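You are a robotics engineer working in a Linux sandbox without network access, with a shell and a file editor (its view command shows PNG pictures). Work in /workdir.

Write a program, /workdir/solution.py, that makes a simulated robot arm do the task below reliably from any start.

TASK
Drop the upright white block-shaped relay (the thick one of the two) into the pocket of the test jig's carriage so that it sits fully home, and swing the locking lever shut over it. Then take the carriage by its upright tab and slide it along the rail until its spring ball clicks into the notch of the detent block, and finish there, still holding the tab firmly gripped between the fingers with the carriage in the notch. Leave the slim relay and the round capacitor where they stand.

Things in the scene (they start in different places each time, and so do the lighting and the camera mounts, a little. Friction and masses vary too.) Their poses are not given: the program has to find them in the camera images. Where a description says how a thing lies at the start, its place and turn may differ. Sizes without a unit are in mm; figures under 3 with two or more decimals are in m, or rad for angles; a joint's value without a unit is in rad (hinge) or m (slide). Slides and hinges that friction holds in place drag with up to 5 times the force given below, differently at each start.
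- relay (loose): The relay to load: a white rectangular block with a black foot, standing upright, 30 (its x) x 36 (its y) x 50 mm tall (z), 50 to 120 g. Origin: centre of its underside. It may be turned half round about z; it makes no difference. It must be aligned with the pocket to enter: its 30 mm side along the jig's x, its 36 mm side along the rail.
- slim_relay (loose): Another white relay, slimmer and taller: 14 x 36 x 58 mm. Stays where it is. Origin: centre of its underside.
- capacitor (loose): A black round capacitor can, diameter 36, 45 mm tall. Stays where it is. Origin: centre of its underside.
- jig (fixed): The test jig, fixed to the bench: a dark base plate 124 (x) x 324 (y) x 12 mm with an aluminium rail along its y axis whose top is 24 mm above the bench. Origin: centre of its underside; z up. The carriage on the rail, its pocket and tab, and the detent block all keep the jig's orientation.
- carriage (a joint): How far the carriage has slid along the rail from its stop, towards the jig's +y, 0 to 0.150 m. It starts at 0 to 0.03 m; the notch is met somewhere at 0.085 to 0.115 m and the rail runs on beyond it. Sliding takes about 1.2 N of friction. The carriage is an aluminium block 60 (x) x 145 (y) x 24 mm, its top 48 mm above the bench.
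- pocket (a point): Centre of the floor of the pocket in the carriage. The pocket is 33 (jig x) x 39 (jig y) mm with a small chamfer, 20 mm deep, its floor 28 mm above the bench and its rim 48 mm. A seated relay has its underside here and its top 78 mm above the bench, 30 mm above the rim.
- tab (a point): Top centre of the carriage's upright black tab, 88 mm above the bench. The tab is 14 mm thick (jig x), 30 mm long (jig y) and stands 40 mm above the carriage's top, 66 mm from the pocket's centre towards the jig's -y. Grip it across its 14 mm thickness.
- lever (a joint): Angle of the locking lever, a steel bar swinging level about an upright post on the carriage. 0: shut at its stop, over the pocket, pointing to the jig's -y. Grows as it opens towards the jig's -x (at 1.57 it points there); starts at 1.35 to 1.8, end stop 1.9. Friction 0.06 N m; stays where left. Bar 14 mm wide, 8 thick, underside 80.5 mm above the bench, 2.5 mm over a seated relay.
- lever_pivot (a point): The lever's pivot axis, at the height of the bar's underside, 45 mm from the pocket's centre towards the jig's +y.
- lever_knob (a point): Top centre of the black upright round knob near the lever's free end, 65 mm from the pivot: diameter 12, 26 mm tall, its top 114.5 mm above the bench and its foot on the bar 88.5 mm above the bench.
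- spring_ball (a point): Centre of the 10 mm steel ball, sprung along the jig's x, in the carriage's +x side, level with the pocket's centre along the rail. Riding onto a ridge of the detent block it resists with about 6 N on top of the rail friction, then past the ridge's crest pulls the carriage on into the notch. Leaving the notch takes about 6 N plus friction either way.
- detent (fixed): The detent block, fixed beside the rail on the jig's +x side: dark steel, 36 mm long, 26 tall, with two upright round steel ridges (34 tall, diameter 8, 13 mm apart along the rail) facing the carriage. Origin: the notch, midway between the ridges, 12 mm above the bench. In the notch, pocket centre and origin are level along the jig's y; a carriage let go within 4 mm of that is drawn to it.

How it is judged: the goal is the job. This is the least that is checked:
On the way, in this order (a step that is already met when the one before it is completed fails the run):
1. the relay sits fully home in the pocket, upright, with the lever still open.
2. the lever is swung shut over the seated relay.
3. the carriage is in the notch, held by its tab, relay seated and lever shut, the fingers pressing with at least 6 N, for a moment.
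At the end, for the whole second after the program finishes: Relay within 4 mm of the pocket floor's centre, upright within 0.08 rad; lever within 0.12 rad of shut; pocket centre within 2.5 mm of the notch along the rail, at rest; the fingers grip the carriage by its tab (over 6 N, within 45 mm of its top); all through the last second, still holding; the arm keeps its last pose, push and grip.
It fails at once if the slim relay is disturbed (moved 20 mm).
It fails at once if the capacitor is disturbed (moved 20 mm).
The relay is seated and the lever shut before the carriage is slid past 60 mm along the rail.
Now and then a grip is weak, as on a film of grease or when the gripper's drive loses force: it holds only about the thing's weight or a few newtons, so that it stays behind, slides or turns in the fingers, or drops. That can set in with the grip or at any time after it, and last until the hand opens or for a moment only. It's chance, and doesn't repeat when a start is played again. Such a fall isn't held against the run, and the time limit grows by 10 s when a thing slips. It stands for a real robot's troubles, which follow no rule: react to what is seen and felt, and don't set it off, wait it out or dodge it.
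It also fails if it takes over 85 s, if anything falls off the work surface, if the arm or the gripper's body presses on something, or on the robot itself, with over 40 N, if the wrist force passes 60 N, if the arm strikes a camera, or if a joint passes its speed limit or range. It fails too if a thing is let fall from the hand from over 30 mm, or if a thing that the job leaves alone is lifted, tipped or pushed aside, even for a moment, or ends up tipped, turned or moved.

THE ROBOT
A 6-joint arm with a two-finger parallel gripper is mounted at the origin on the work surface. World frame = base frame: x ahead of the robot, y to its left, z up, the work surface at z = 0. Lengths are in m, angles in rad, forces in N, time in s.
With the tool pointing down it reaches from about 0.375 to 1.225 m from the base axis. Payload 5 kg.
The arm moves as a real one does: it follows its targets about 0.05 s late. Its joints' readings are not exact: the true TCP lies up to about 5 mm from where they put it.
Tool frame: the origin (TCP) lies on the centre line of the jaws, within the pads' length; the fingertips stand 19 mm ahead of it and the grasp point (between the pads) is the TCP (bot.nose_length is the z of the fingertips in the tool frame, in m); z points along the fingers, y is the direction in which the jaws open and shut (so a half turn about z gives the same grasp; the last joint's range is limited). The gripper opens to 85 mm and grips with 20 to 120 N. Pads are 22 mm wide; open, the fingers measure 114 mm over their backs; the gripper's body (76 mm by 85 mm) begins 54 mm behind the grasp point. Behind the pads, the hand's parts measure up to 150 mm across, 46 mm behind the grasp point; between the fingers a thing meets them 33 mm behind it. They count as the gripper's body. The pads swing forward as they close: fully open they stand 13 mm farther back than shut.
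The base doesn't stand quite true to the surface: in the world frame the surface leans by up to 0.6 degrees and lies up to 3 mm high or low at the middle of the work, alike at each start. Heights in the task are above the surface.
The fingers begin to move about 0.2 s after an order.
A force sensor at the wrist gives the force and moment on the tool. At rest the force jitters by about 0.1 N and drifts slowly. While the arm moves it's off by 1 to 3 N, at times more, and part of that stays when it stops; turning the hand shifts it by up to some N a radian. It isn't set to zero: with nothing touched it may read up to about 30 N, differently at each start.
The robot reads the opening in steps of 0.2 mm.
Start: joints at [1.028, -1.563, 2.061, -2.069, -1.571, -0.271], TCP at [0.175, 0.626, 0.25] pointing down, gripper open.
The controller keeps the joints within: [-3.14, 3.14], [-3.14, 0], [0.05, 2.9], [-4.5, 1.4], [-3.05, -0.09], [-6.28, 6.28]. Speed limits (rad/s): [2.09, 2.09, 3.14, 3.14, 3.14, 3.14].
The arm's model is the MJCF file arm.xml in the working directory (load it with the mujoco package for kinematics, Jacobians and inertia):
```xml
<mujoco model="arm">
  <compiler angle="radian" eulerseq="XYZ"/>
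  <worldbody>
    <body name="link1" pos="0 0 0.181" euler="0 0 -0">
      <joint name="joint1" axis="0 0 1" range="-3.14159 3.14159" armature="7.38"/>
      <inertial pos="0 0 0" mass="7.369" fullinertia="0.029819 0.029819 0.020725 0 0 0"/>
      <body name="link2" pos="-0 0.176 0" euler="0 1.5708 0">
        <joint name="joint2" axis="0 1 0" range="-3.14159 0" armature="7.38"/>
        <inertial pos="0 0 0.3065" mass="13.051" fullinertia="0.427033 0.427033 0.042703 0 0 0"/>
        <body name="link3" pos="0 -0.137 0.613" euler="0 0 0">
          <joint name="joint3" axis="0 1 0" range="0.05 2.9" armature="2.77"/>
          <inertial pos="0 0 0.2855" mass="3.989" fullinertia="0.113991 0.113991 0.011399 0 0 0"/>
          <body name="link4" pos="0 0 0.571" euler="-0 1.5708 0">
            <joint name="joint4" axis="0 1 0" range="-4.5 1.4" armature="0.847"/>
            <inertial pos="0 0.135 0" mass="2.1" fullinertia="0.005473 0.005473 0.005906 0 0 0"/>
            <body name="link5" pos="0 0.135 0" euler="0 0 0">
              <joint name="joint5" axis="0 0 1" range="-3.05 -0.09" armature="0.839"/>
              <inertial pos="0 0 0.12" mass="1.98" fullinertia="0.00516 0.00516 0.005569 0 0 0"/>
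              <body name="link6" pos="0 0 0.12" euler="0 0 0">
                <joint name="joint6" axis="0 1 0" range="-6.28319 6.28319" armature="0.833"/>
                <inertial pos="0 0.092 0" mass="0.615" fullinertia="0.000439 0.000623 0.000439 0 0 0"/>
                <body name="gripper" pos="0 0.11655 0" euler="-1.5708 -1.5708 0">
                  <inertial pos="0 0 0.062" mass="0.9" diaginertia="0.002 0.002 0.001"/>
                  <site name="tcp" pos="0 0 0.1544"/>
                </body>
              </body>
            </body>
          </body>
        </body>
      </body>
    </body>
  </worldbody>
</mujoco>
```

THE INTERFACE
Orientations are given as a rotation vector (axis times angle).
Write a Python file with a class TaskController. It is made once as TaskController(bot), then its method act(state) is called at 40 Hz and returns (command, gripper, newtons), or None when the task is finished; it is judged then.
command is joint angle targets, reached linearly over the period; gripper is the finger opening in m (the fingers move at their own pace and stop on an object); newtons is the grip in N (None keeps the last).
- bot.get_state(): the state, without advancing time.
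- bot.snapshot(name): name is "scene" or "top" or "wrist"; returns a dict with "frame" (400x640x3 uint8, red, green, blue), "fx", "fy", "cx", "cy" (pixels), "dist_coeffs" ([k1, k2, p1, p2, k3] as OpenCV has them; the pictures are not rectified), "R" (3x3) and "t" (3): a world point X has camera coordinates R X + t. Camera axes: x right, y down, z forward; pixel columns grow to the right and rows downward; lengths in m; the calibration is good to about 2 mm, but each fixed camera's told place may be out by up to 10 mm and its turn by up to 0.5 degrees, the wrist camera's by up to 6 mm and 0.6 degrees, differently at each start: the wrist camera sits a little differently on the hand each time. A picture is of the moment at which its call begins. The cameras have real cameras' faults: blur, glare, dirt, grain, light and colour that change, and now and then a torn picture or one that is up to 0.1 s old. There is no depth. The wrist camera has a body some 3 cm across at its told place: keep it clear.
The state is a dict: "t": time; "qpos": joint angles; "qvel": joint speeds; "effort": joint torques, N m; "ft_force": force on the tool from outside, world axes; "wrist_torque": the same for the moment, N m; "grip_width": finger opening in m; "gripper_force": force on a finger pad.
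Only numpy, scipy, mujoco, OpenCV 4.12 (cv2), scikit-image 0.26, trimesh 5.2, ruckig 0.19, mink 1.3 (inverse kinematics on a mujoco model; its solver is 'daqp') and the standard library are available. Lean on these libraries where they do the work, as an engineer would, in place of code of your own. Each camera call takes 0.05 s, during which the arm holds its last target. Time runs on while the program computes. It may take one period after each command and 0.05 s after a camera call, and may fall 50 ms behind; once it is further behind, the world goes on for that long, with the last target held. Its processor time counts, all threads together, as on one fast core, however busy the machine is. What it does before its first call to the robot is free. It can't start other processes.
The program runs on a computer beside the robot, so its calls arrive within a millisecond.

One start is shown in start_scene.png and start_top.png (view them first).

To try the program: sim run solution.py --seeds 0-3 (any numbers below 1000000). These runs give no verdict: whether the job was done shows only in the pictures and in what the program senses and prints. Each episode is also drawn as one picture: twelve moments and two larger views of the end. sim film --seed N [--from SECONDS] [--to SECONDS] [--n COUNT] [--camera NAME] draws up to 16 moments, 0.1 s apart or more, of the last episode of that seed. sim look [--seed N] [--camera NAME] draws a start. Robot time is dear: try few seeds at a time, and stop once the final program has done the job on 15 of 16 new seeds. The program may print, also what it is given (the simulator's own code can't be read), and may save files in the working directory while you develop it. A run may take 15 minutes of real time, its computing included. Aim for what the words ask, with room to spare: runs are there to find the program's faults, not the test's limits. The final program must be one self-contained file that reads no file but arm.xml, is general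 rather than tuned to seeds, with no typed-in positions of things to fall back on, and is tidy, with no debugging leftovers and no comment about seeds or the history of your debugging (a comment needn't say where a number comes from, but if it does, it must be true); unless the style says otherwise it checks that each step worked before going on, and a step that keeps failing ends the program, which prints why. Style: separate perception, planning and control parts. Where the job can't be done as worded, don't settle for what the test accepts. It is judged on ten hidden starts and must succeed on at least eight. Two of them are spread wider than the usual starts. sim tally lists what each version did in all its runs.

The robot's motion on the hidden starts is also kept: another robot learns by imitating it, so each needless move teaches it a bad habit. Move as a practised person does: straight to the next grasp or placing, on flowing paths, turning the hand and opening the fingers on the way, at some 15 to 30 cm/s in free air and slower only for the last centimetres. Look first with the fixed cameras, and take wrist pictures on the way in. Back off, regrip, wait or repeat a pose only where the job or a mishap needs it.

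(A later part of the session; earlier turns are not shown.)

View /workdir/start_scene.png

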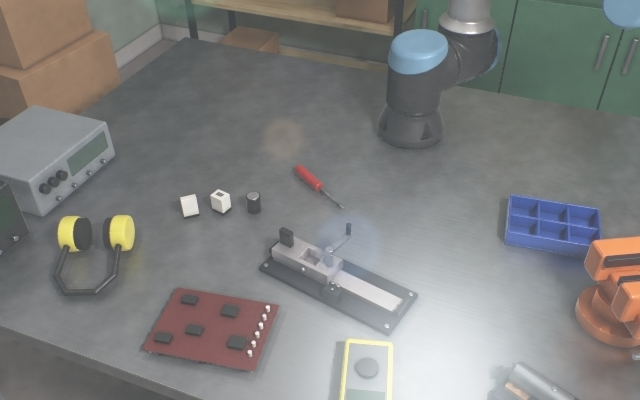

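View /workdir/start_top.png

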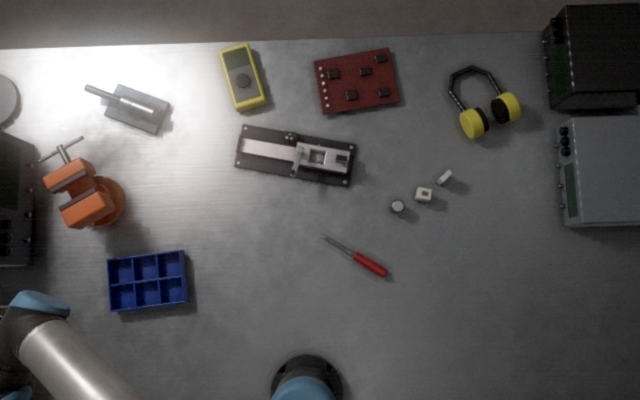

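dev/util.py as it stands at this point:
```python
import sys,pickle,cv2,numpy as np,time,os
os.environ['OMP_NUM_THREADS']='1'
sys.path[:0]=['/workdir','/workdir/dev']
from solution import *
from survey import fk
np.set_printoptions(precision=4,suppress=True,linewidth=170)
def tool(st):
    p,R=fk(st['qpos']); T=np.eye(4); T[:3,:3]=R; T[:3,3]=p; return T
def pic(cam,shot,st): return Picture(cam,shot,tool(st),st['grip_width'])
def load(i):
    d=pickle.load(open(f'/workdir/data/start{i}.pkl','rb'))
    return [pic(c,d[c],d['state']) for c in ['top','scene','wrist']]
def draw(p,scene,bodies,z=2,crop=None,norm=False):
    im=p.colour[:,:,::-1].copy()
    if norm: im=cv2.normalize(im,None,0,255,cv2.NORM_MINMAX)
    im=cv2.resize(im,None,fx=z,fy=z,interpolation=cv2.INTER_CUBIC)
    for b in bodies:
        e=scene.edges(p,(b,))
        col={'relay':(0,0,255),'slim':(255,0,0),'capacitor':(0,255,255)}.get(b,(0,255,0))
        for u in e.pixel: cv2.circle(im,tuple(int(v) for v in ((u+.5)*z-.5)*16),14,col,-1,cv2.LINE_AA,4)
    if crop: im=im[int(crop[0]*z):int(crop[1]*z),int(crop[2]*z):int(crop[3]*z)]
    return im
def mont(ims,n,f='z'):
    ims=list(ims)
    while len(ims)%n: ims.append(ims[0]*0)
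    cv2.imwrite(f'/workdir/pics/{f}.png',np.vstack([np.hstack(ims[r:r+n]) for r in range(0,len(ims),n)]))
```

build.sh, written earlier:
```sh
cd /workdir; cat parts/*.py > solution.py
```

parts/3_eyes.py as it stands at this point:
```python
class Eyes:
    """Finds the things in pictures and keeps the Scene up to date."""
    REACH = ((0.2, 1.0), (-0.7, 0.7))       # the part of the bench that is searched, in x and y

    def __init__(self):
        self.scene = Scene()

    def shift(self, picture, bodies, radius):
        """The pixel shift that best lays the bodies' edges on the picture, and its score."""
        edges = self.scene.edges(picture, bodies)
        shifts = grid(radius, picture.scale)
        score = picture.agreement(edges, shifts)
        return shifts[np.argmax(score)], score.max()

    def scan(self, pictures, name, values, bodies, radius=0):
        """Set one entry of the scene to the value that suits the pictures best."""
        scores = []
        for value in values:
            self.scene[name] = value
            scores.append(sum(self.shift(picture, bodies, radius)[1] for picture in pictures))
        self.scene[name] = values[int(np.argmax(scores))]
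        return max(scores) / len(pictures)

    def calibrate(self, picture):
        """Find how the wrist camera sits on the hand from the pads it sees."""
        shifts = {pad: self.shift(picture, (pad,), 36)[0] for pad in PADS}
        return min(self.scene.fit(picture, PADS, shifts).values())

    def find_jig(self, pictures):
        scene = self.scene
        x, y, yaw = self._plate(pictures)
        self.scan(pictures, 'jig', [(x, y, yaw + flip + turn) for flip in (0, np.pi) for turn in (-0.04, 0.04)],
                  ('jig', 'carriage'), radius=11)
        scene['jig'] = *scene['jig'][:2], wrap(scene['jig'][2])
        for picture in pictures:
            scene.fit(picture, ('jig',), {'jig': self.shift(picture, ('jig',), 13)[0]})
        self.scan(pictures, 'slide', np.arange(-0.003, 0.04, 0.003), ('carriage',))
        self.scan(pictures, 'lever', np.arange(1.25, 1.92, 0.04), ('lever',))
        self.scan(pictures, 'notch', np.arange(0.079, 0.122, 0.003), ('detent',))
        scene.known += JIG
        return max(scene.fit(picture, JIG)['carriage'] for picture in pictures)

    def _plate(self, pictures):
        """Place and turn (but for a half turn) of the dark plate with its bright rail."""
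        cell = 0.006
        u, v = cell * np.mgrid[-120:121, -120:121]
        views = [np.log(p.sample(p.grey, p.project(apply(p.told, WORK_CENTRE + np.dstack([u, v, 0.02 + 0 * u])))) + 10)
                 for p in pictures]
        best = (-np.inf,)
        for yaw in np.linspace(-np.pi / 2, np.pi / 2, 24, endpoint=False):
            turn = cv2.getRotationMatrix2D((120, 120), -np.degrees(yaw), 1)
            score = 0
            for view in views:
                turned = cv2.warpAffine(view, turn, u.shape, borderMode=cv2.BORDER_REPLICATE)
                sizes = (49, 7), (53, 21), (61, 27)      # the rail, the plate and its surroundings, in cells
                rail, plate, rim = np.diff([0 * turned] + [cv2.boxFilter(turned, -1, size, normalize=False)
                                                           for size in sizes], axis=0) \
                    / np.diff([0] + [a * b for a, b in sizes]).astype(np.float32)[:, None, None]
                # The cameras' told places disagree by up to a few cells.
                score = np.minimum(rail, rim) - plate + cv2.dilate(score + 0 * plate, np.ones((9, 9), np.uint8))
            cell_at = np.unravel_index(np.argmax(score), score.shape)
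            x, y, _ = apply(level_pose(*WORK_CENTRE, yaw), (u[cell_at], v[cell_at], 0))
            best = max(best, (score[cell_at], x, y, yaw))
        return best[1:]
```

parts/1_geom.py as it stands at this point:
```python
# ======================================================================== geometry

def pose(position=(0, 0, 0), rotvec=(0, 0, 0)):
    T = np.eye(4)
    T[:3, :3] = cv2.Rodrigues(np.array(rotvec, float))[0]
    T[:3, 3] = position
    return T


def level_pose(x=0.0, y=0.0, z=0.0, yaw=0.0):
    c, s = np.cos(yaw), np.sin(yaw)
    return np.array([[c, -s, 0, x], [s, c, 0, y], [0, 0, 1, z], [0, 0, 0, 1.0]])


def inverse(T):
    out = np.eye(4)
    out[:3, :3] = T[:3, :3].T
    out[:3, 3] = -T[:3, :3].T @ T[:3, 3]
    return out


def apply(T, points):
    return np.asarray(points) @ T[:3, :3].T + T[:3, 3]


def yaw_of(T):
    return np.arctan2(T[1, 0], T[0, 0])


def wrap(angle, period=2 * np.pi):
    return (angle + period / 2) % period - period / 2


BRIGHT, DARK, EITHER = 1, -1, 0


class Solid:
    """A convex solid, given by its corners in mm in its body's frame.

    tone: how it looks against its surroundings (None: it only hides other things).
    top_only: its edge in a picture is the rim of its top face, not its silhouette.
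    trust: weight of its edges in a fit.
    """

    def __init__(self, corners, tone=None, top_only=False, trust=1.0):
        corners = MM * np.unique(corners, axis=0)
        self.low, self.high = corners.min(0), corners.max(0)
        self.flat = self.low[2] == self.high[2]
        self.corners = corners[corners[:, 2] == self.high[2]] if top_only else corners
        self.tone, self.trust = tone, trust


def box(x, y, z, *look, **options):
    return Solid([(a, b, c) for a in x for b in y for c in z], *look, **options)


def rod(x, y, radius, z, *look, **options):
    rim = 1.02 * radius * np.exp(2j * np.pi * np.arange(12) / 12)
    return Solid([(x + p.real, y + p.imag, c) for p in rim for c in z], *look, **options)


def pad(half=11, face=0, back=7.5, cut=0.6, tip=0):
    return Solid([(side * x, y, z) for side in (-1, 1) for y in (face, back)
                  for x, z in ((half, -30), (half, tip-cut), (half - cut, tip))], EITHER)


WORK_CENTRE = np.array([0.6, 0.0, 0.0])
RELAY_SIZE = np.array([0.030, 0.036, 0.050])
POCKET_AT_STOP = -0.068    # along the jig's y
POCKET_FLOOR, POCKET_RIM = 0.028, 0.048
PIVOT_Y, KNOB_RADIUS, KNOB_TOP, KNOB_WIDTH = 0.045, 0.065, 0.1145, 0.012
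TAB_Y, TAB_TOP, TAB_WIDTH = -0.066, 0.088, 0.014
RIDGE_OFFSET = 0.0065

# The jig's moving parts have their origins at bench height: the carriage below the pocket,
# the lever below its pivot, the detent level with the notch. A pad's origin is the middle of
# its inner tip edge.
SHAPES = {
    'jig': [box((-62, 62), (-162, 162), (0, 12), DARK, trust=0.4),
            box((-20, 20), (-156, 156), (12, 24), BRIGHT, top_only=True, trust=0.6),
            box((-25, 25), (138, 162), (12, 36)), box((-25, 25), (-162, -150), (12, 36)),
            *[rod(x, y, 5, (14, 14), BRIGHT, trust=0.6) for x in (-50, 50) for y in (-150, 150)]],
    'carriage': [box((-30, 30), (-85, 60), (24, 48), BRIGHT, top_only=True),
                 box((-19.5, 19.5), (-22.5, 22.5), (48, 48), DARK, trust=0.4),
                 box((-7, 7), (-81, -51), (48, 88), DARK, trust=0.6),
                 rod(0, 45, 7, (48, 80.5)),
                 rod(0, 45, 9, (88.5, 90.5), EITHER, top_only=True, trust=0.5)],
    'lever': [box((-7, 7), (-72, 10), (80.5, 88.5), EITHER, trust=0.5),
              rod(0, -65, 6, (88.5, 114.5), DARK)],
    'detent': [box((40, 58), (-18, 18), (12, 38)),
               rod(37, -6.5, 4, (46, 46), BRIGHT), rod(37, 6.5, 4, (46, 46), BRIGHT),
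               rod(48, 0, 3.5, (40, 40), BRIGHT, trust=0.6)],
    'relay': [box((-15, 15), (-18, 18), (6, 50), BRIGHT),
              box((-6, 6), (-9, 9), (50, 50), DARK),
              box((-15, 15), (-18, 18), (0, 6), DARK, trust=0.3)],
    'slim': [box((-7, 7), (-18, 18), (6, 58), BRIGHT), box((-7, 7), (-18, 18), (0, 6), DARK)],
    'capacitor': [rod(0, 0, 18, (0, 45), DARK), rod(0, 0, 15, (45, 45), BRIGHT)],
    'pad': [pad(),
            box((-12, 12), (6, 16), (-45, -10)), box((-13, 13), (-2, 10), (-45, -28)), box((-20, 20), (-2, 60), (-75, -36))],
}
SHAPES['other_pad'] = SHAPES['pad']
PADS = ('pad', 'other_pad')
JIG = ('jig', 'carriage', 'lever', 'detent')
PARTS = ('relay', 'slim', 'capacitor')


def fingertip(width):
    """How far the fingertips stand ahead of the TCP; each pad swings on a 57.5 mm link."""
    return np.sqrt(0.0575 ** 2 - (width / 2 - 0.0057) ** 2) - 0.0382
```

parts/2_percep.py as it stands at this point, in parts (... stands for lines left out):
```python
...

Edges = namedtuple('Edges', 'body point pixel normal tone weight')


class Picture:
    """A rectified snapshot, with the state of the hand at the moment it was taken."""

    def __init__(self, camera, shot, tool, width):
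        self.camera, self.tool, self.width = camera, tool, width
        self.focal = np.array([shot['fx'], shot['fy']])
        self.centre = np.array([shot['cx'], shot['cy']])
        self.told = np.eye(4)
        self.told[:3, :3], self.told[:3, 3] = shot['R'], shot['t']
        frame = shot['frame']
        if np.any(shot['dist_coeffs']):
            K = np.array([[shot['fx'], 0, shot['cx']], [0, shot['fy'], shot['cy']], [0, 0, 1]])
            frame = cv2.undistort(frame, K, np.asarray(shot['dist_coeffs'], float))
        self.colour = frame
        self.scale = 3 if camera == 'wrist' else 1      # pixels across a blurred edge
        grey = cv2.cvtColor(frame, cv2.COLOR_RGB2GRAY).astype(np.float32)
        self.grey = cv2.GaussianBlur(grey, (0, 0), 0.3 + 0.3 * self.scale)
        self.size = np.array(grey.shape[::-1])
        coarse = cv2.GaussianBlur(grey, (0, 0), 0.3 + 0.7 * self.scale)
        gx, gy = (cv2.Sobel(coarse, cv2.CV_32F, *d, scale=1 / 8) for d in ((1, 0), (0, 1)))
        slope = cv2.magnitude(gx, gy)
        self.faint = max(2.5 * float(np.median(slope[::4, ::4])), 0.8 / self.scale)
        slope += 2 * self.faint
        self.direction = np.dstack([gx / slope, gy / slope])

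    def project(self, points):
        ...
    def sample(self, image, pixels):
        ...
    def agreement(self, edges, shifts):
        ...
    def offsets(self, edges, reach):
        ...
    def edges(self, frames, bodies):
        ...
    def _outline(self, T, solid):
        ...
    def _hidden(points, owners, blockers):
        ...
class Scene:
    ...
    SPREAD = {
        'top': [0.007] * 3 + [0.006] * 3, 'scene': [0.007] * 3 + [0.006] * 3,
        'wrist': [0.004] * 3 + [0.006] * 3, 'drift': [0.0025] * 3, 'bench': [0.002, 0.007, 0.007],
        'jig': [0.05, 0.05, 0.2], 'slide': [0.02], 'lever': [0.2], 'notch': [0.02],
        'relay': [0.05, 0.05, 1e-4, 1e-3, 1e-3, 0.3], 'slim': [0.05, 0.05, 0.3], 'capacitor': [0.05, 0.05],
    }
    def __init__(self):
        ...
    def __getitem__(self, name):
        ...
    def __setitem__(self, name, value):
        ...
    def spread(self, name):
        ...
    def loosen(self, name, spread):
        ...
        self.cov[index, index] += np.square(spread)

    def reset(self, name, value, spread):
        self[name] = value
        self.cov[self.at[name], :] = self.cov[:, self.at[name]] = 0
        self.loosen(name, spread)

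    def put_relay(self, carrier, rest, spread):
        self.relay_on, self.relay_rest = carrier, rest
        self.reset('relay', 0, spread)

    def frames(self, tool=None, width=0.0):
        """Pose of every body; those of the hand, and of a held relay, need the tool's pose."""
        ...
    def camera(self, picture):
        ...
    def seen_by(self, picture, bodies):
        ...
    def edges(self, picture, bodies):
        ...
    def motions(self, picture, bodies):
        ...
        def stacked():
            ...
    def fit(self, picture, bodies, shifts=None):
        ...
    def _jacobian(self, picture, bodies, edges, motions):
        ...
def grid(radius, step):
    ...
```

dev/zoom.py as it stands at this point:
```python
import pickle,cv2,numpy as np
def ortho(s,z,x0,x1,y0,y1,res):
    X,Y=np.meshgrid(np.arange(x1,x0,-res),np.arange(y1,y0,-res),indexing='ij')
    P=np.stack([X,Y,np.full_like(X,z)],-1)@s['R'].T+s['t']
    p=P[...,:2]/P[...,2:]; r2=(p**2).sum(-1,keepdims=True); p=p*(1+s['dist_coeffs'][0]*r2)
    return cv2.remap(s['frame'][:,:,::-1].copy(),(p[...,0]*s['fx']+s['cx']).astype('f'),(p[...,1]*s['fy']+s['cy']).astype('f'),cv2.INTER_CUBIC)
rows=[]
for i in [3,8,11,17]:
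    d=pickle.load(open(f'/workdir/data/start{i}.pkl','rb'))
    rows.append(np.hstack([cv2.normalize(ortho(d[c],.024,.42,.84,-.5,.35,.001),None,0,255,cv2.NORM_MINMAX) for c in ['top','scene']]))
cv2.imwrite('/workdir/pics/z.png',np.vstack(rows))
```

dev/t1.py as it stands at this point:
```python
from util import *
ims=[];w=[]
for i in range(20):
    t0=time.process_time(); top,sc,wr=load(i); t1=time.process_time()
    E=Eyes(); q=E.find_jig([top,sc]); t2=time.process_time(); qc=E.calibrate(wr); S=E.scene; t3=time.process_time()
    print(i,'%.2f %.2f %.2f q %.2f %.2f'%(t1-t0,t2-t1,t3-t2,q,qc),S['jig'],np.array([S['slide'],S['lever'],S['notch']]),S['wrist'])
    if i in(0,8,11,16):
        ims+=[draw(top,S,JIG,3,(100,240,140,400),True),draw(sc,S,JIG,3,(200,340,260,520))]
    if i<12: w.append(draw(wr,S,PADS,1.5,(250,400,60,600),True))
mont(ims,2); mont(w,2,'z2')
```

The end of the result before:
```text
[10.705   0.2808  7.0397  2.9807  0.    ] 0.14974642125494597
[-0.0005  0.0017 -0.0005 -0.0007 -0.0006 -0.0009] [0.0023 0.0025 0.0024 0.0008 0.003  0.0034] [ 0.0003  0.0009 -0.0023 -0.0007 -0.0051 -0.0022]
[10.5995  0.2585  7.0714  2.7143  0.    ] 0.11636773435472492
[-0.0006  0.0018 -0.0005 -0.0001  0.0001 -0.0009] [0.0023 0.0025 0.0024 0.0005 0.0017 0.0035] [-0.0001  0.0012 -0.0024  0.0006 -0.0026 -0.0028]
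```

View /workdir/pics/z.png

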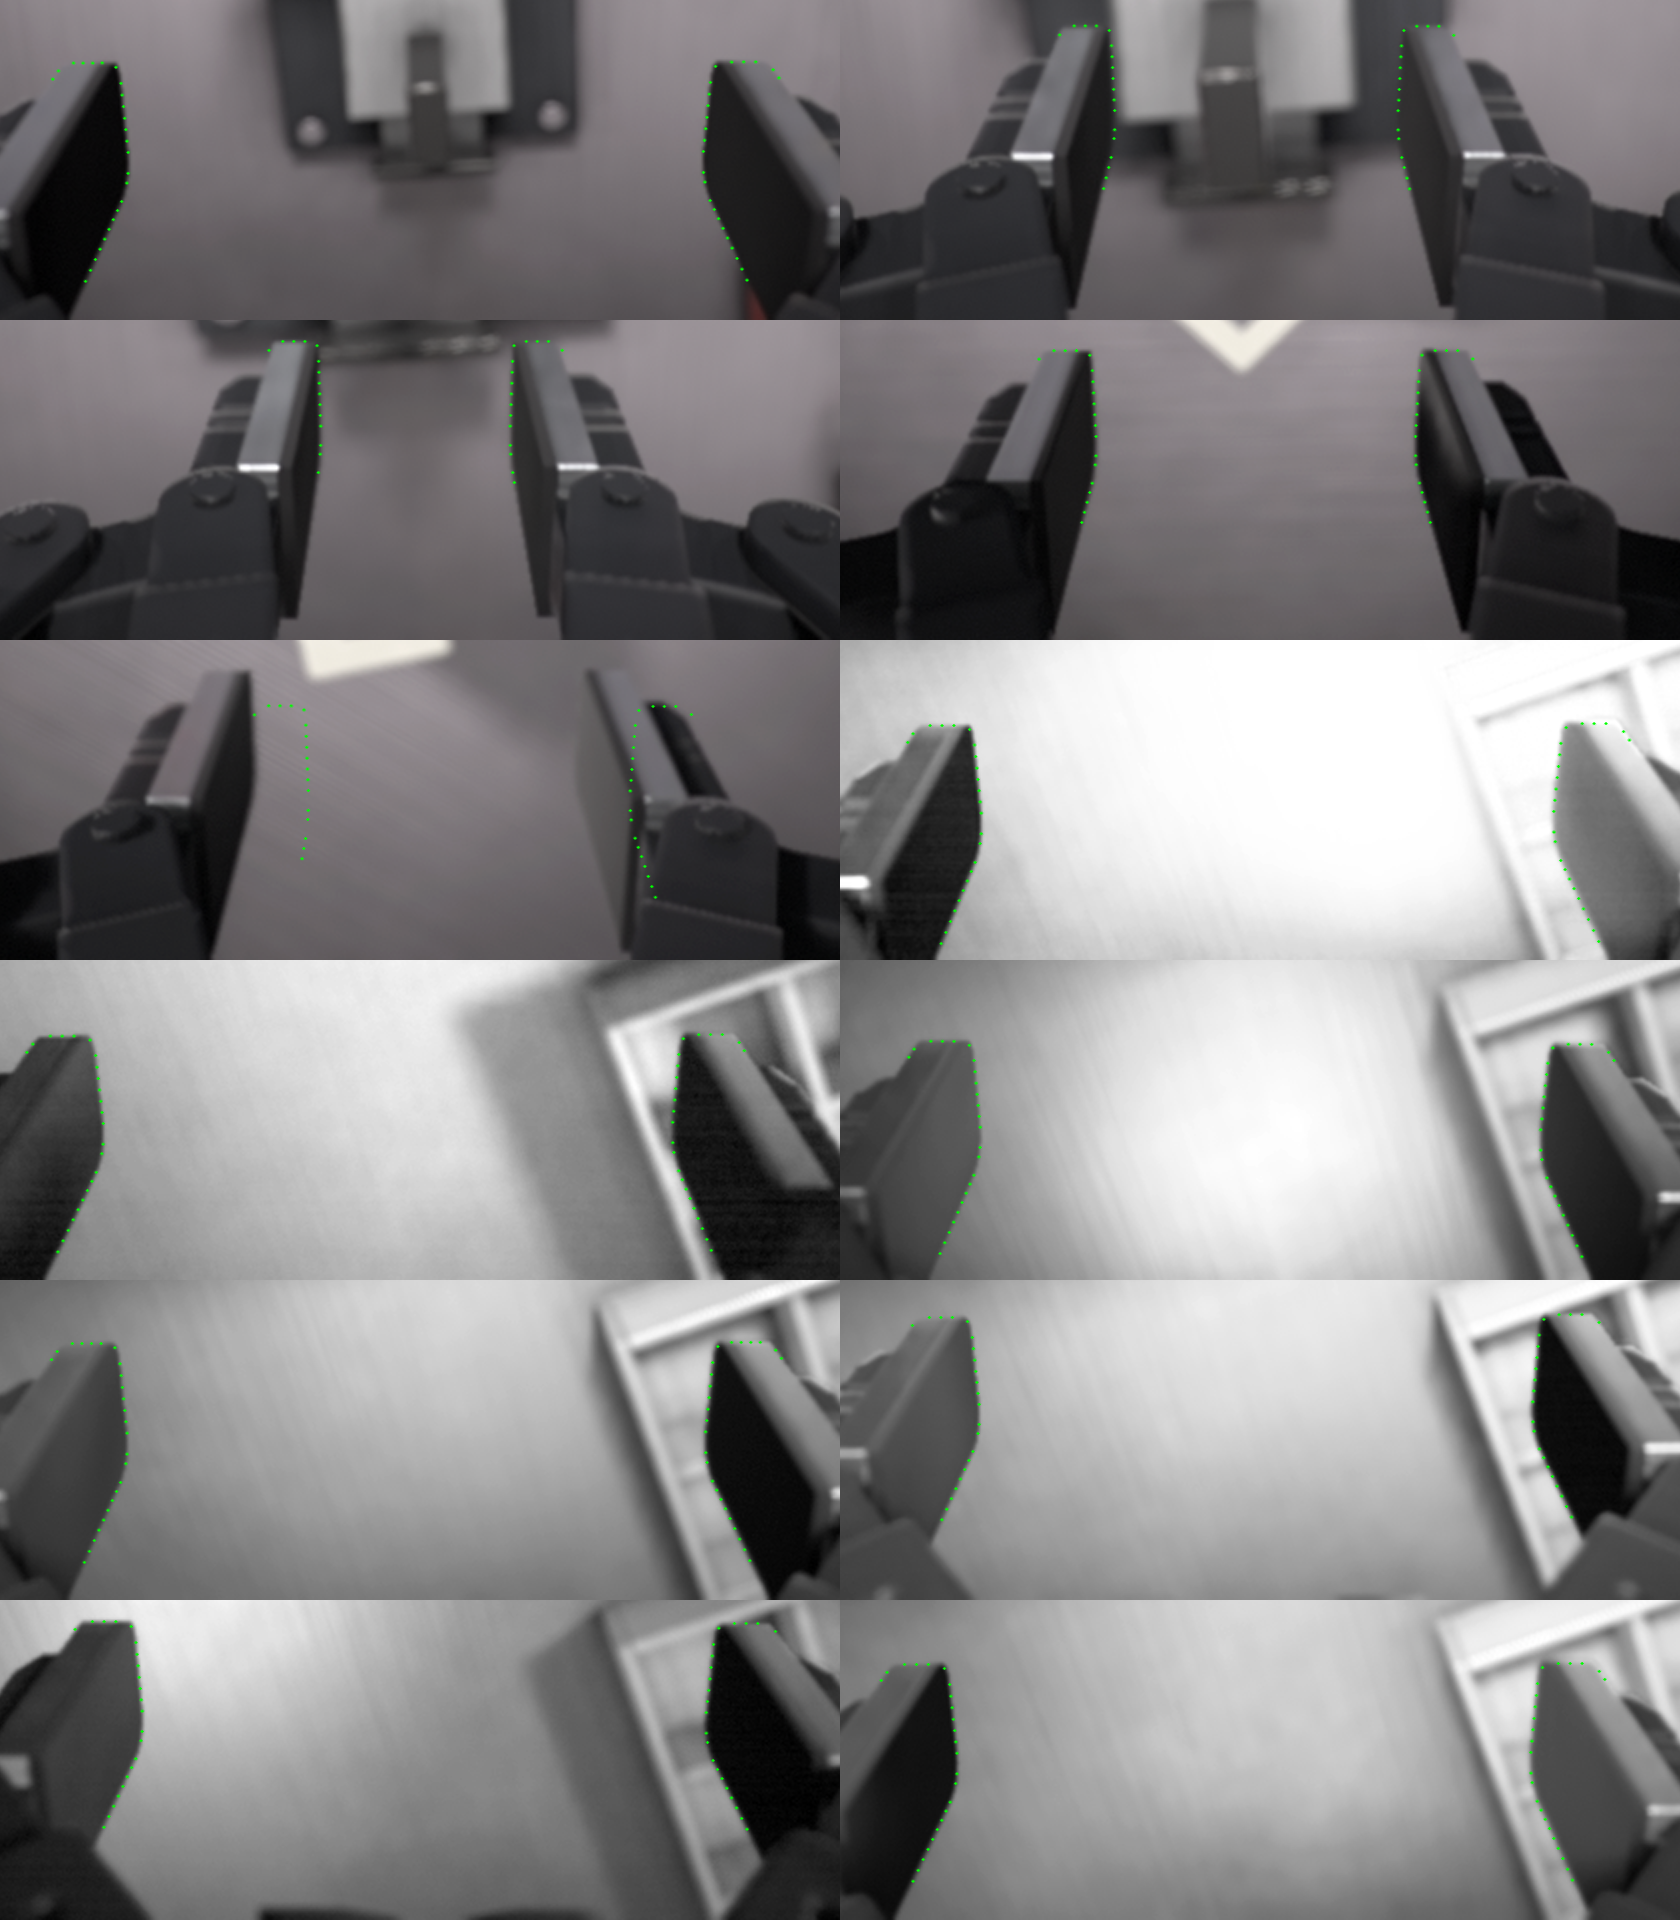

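```bash
cd /workdir; export OMP_NUM_THREADS=1; python - <<'E'
p='parts/1_geom.py'; s=open(p).read()
a=s.index('def pad('); b=s.index('WORK_CENTRE')
s=s[:a]+s[b:]
s=s.replace("[pad(),","[Solid([(side * x, y, z) for side in (-1, 1) for y in (0.25, 7.1)\n                   for x, z in ((10.6, -30), (10.6, -2.7), (7.9, 0))], DARK, trust=1.5),")
s=s.replace("box((-30, 30), (-85, 60), (24, 48)","box((-29.3, 29.3), (-85, 60), (24, 48)")
s=s.replace("box((-19.5, 19.5), (-22.5, 22.5), (48, 48), DARK, trust=0.4)","box((-19.2, 19.2), (-22, 22), (48, 48), DARK, trust=0.3)")
s=s.replace("box((-7, 7), (-81, -51), (48, 88)","box((-6.4, 6.4), (-80.4, -51.6), (48, 87.5)")
s=s.replace("rod(0, -65, 6, (88.5, 114.5)","rod(0, -65, 5.5, (88.5, 114)")
s=s.replace("rod(37, -6.5, 4, (46, 46), BRIGHT), rod(37, 6.5, 4,","rod(37.1, -6.5, 4.4, (46, 46), BRIGHT), rod(37.1, 6.5, 4.4,")
s=s.replace("box((-62, 62), (-162, 162), (0, 12)","box((-61.5, 61.5), (-161.5, 161.5), (0, 12)")
open(p,'w').write(s)
p='parts/2_percep.py'; s=open(p).read()
s=s.replace('''def __init__(self, camera, shot, tool, width):
        self.camera''','''def __init__(self, camera, shot, tool, width, brightest=False):
        self.camera''').replace("grey = cv2.cvtColor(frame, cv2.COLOR_RGB2GRAY).astype(np.float32)","""self.hsv = cv2.cvtColor(frame, cv2.COLOR_RGB2HSV) if brightest or camera != 'wrist' else None
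        grey = (self.hsv[..., 2] if brightest else cv2.cvtColor(frame, cv2.COLOR_RGB2GRAY)).astype(np.float32)""")
s=s.replace('''    def put_relay(''','''    def put_relay(''')
open(p,'w').write(s)
p='parts/3_eyes.py'; s=open(p).read()
a=s.index('        shifts = {pad:'); b=s.index('    def find_jig')
s=s[:a]+'''        scene = self.scene
        if scene.spread('wrist')[2] < 0.002:
            return scene.fit(picture, PADS)
        self.scan([picture], 'wrist', [(0, 0, z, 0, 0, 0) for z in np.arange(-0.006, 0.007, 0.002)], PADS, 33)
        shift = self.shift(picture, PADS, 33)[0]
        scene['wrist'] = scene['wrist'] + (*shift / picture.focal * 0.15, 0, 0, 0, 0)
        return scene.fit(picture, PADS)

'''+s[b:]
s+='''
    def spots(self, picture, count=9):
        """Places on the bench of the most striking small colourless spots in a fixed camera's picture."""
        level = np.log(picture.grey + 10)
        around = cv2.blur(level, (41, 41))
        spot = cv2.GaussianBlur(level, (0, 0), 4) - around
        colour = cv2.blur(picture.hsv[..., 1], (25, 25))
        camera = inverse(self.scene.camera(picture))
        places = []
        for signed in (spot, -spot):
            rows, columns = np.nonzero((signed >= cv2.dilate(signed, np.ones((13, 13), np.uint8))) & (signed > 0.02))
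            rays = np.c_[(np.c_[columns, rows] - picture.centre) / picture.focal, np.ones(len(rows))] @ camera[:3, :3].T
            points = camera[:3, 3] + rays * ((0.03 - camera[2, 3]) / rays[:, 2:])
            on_jig = np.all(np.abs(apply(inverse(self.scene.frames()['jig']), points)[:, :2]) < (0.075, 0.17), axis=1)
            distance = np.hypot(points[:, 0], points[:, 1])
            keep = (distance > 0.3) & (distance < 0.95) & (points[:, 0] > 0.15) & (np.abs(points[:, 1]) < 0.62) & ~on_jig
            keep &= colour[rows, columns] < np.median(colour[::8, ::8]) + 30
            order = np.argsort(-signed[rows, columns][keep])[:count]
            places.append(points[keep][order, :2])
        return places

    def match(self, pictures, body, poses, radius, step):
        """Try each pose on the bench, slid up to radius each way; (score, slid pose) of each, best first."""
        slides = np.c_[grid(radius, step), np.zeros(len(grid(radius, step)))]
        bench = self.scene.frames()['bench']
        cameras = [self.scene.camera(picture) @ bench for picture in pictures]
        results = []
        for T in poses:
            middle, score = apply(T, (0, 0, 0.03)), 0
            for picture, camera in zip(pictures, cameras):
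                shifts = picture.project(apply(camera, middle + slides)) - picture.project(apply(camera, middle))
                score = score + picture.agreement(picture.edges({body: camera @ T}, (body,)), shifts)
            results.append((score.max() / len(pictures), level_pose(*slides[np.argmax(score)]) @ T))
        return sorted(results, key=lambda result: -result[0])

    def find_parts(self, pictures):
        scene = self.scene
        bright, dark = (np.vstack(places) for places in zip(*map(self.spots, pictures)))
        taken, scores = [], {}
        for body, places, turns in (('relay', bright, 4), ('slim', bright, 6), ('capacitor', np.r_[dark, bright], 1)):
            chosen = []
            for place in places:
                if all(np.hypot(*(place - other)) > 0.012 for other in chosen) and \\
                        all(np.hypot(*(place - other)) > 0.025 for other in taken):
                    chosen.append(place)
            tried = self.match(pictures, body, [level_pose(*place, 0, yaw) for place in chosen
                                                for yaw in np.arange(turns) * np.pi / turns], 0.018, 0.003)
            score, T = self.match(pictures, body, [T @ level_pose(yaw=turn * np.pi / turns) for _, T in tried[:4]
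                                                   for turn in (-0.33, 0, 0.33)], 0.0045, 0.0015)[0]
            scores[body] = score, [round(s,2) for s,t in tried if np.hypot(*(t[:2,3]-T[:2,3]))>.025][0], len(chosen)
            taken.append(T[:2, 3])
            if body == 'relay':
                scene.put_relay('bench', T, Scene.SPREAD['relay'])
            else:
                scene[body] = (*T[:2, 3], yaw_of(T))[:len(scene[body])]
        scene.known += PARTS
        for picture in pictures:
            scene.fit(picture, PARTS)
        return scores
'''
open(p,'w').write(s)
E
sh dev/build.sh
cat > dev/t4.py <<'E'
from util import *
ims=[]
for i in range(20):
    top,sc,wr=load(i); t1=time.process_time()
    E=Eyes(); q=E.find_jig([sc,top]); t2=time.process_time(); r=E.find_parts([sc,top]); S=E.scene; t3=time.process_time()
    F=S.frames(); c=F['relay'][:3,3]
    d=pickle.load(open(f'data/start{i}.pkl','rb')); w=Picture('wrist',d['wrist'],wr.tool,wr.width,True); qc=E.calibrate(w)
    print(i,'%.2f %.2f q %.2f'%(t2-t1,t3-t2,q),np.hstack(list(r.values())).round(2),c[:2],'yaw %.2f'%yaw_of(F['relay']),'d',[round(float(np.linalg.norm(F[b][:3,3]-c)),3) for b in PARTS[1:]],np.round(list(qc.values()),2))
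    m=np.mean([F[b][:3,3] for b in PARTS],0); row=[]
    for p in (top,sc):
        u=p.project(apply(S.camera(p),m+(0,0,.03))).astype(int); row.append(draw(p,S,PARTS,2.5,(u[1]-56,u[1]+56,u[0]-64,u[0]+64)))
    ims.append(np.hstack([cv2.resize(x,(320,280)) for x in row]))
mont(ims,3)
E
python dev/t4.py
```

View /workdir/pics/z.png

```text
0 0.62 0.59 q 0.78 [ 0.5   0.17 18.    0.33  0.24 17.    0.37  0.11 32.  ] [ 0.5755 -0.3515] yaw -0.22 d [0.118, 0.89] [0.9  0.97]
1 0.40 0.50 q 0.82 [ 0.57  0.17 18.    0.41  0.23 17.    0.13  0.13 32.  ] [ 0.3617 -0.262 ] yaw 1.82 d [0.155, 0.429] [0.79 0.97]
2 0.44 0.58 q 0.80 [ 0.48  0.19 18.    0.43  0.24 17.    0.24  0.1  32.  ] [ 0.4958 -0.3571] yaw 0.03 d [0.076, 1.001] [0.91 0.94]
3 0.53 0.57 q 0.91 [ 0.54  0.16 18.    0.4   0.17 17.    0.47  0.13 31.  ] [ 0.3491 -0.2528] yaw 2.37 d [0.238, 0.89] [0.82 0.92]
4 0.40 0.48 q 0.78 [ 0.51  0.14 18.    0.36  0.18 17.    0.12  0.11 32.  ] [ 0.5478 -0.3246] yaw -0.03 d [0.065, 0.936] [0.75 0.93]
5 0.46 0.45 q 0.85 [ 0.55  0.16 17.    0.37  0.12 16.    0.22  0.12 31.  ] [ 0.5348 -0.178 ] yaw 2.66 d [0.109, 0.801] [0.81 0.97]
6 0.67 0.48 q 0.66 [ 0.47  0.15 18.    0.33  0.12 17.    0.13  0.11 33.  ] [ 0.5639 -0.2383] yaw -0.04 d [0.2, 0.72] [0.79 0.97]
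7 0.39 0.47 q 0.85 [ 0.59  0.17 18.    0.36  0.29 17.    0.47  0.23 34.  ] [ 0.4907 -0.2779] yaw 2.47 d [0.075, 0.846] [0.95 0.95]
8 0.47 0.42 q 0.78 [ 0.51  0.15 18.    0.18  0.2  17.    0.43  0.41 33.  ] [ 0.4196 -0.2602] yaw 2.14 d [0.773, 0.846] [0.69 0.95]
9 0.35 0.46 q 0.87 [ 0.5   0.18 18.    0.39  0.14 17.    0.12  0.1  33.  ] [ 0.5256 -0.2784] yaw 2.52 d [0.073, 0.549] [0.77 0.94]
10 0.35 0.43 q 0.86 [ 0.59  0.22 18.    0.4   0.22 17.    0.43  0.12 33.  ] [ 0.4775 -0.3003] yaw 0.58 d [0.101, 0.893] [0.96 0.96]
11 0.48 0.56 q 0.85 [ 0.55  0.14 18.    0.37  0.11 17.    0.12  0.1  32.  ] [ 0.4659 -0.4944] yaw 2.35 d [0.274, 0.265] [0.85 0.96]
12 0.37 0.50 q 0.83 [ 0.61  0.18 18.    0.43  0.26 17.    0.3   0.14 33.  ] [ 0.3971 -0.1969] yaw 1.24 d [0.232, 0.229] [0.76 0.95]
13 0.50 0.55 q 0.92 [ 0.52  0.12 18.    0.38  0.12 17.    0.18  0.11 33.  ] [ 0.587  -0.2161] yaw 1.33 d [0.194, 0.145] [0.78 0.96]
14 0.47 0.71 q 0.79 [ 0.52  0.15 17.    0.36  0.13 16.    0.11  0.09 32.  ] [ 0.5641 -0.2128] yaw 1.54 d [0.153, 0.462] [0.79 0.94]
15 0.74 0.93 q 0.89 [ 0.58  0.22 18.    0.41  0.15 17.    0.32  0.14 33.  ] [ 0.4684 -0.3233] yaw -0.32 d [0.085, 0.647] [0.82 0.96]
16 0.73 0.87 q 0.82 [ 0.58  0.17 17.    0.4   0.13 16.    0.46  0.27 31.  ] [ 0.4172 -0.2283] yaw 1.19 d [0.178, 0.839] [0.8  0.93]
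17 0.79 1.05 q 0.81 [ 0.47  0.13 18.    0.17  0.12 17.    0.42  0.14 32.  ] [ 0.4864 -0.2938] yaw 2.59 d [0.779, 0.872] [0.47 0.95]
18 0.59 0.56 q 0.88 [ 0.6   0.17 17.    0.41  0.15 16.    0.33  0.11 33.  ] [ 0.479  -0.2769] yaw 0.06 d [0.094, 0.64] [0.76 0.92]
19 0.53 0.63 q 0.80 [ 0.55  0.2  18.    0.39  0.2  17.    0.41  0.28 33.  ] [ 0.5301 -0.4779] yaw 0.77 d [0.205, 1.026] [0.92 0.94]
```

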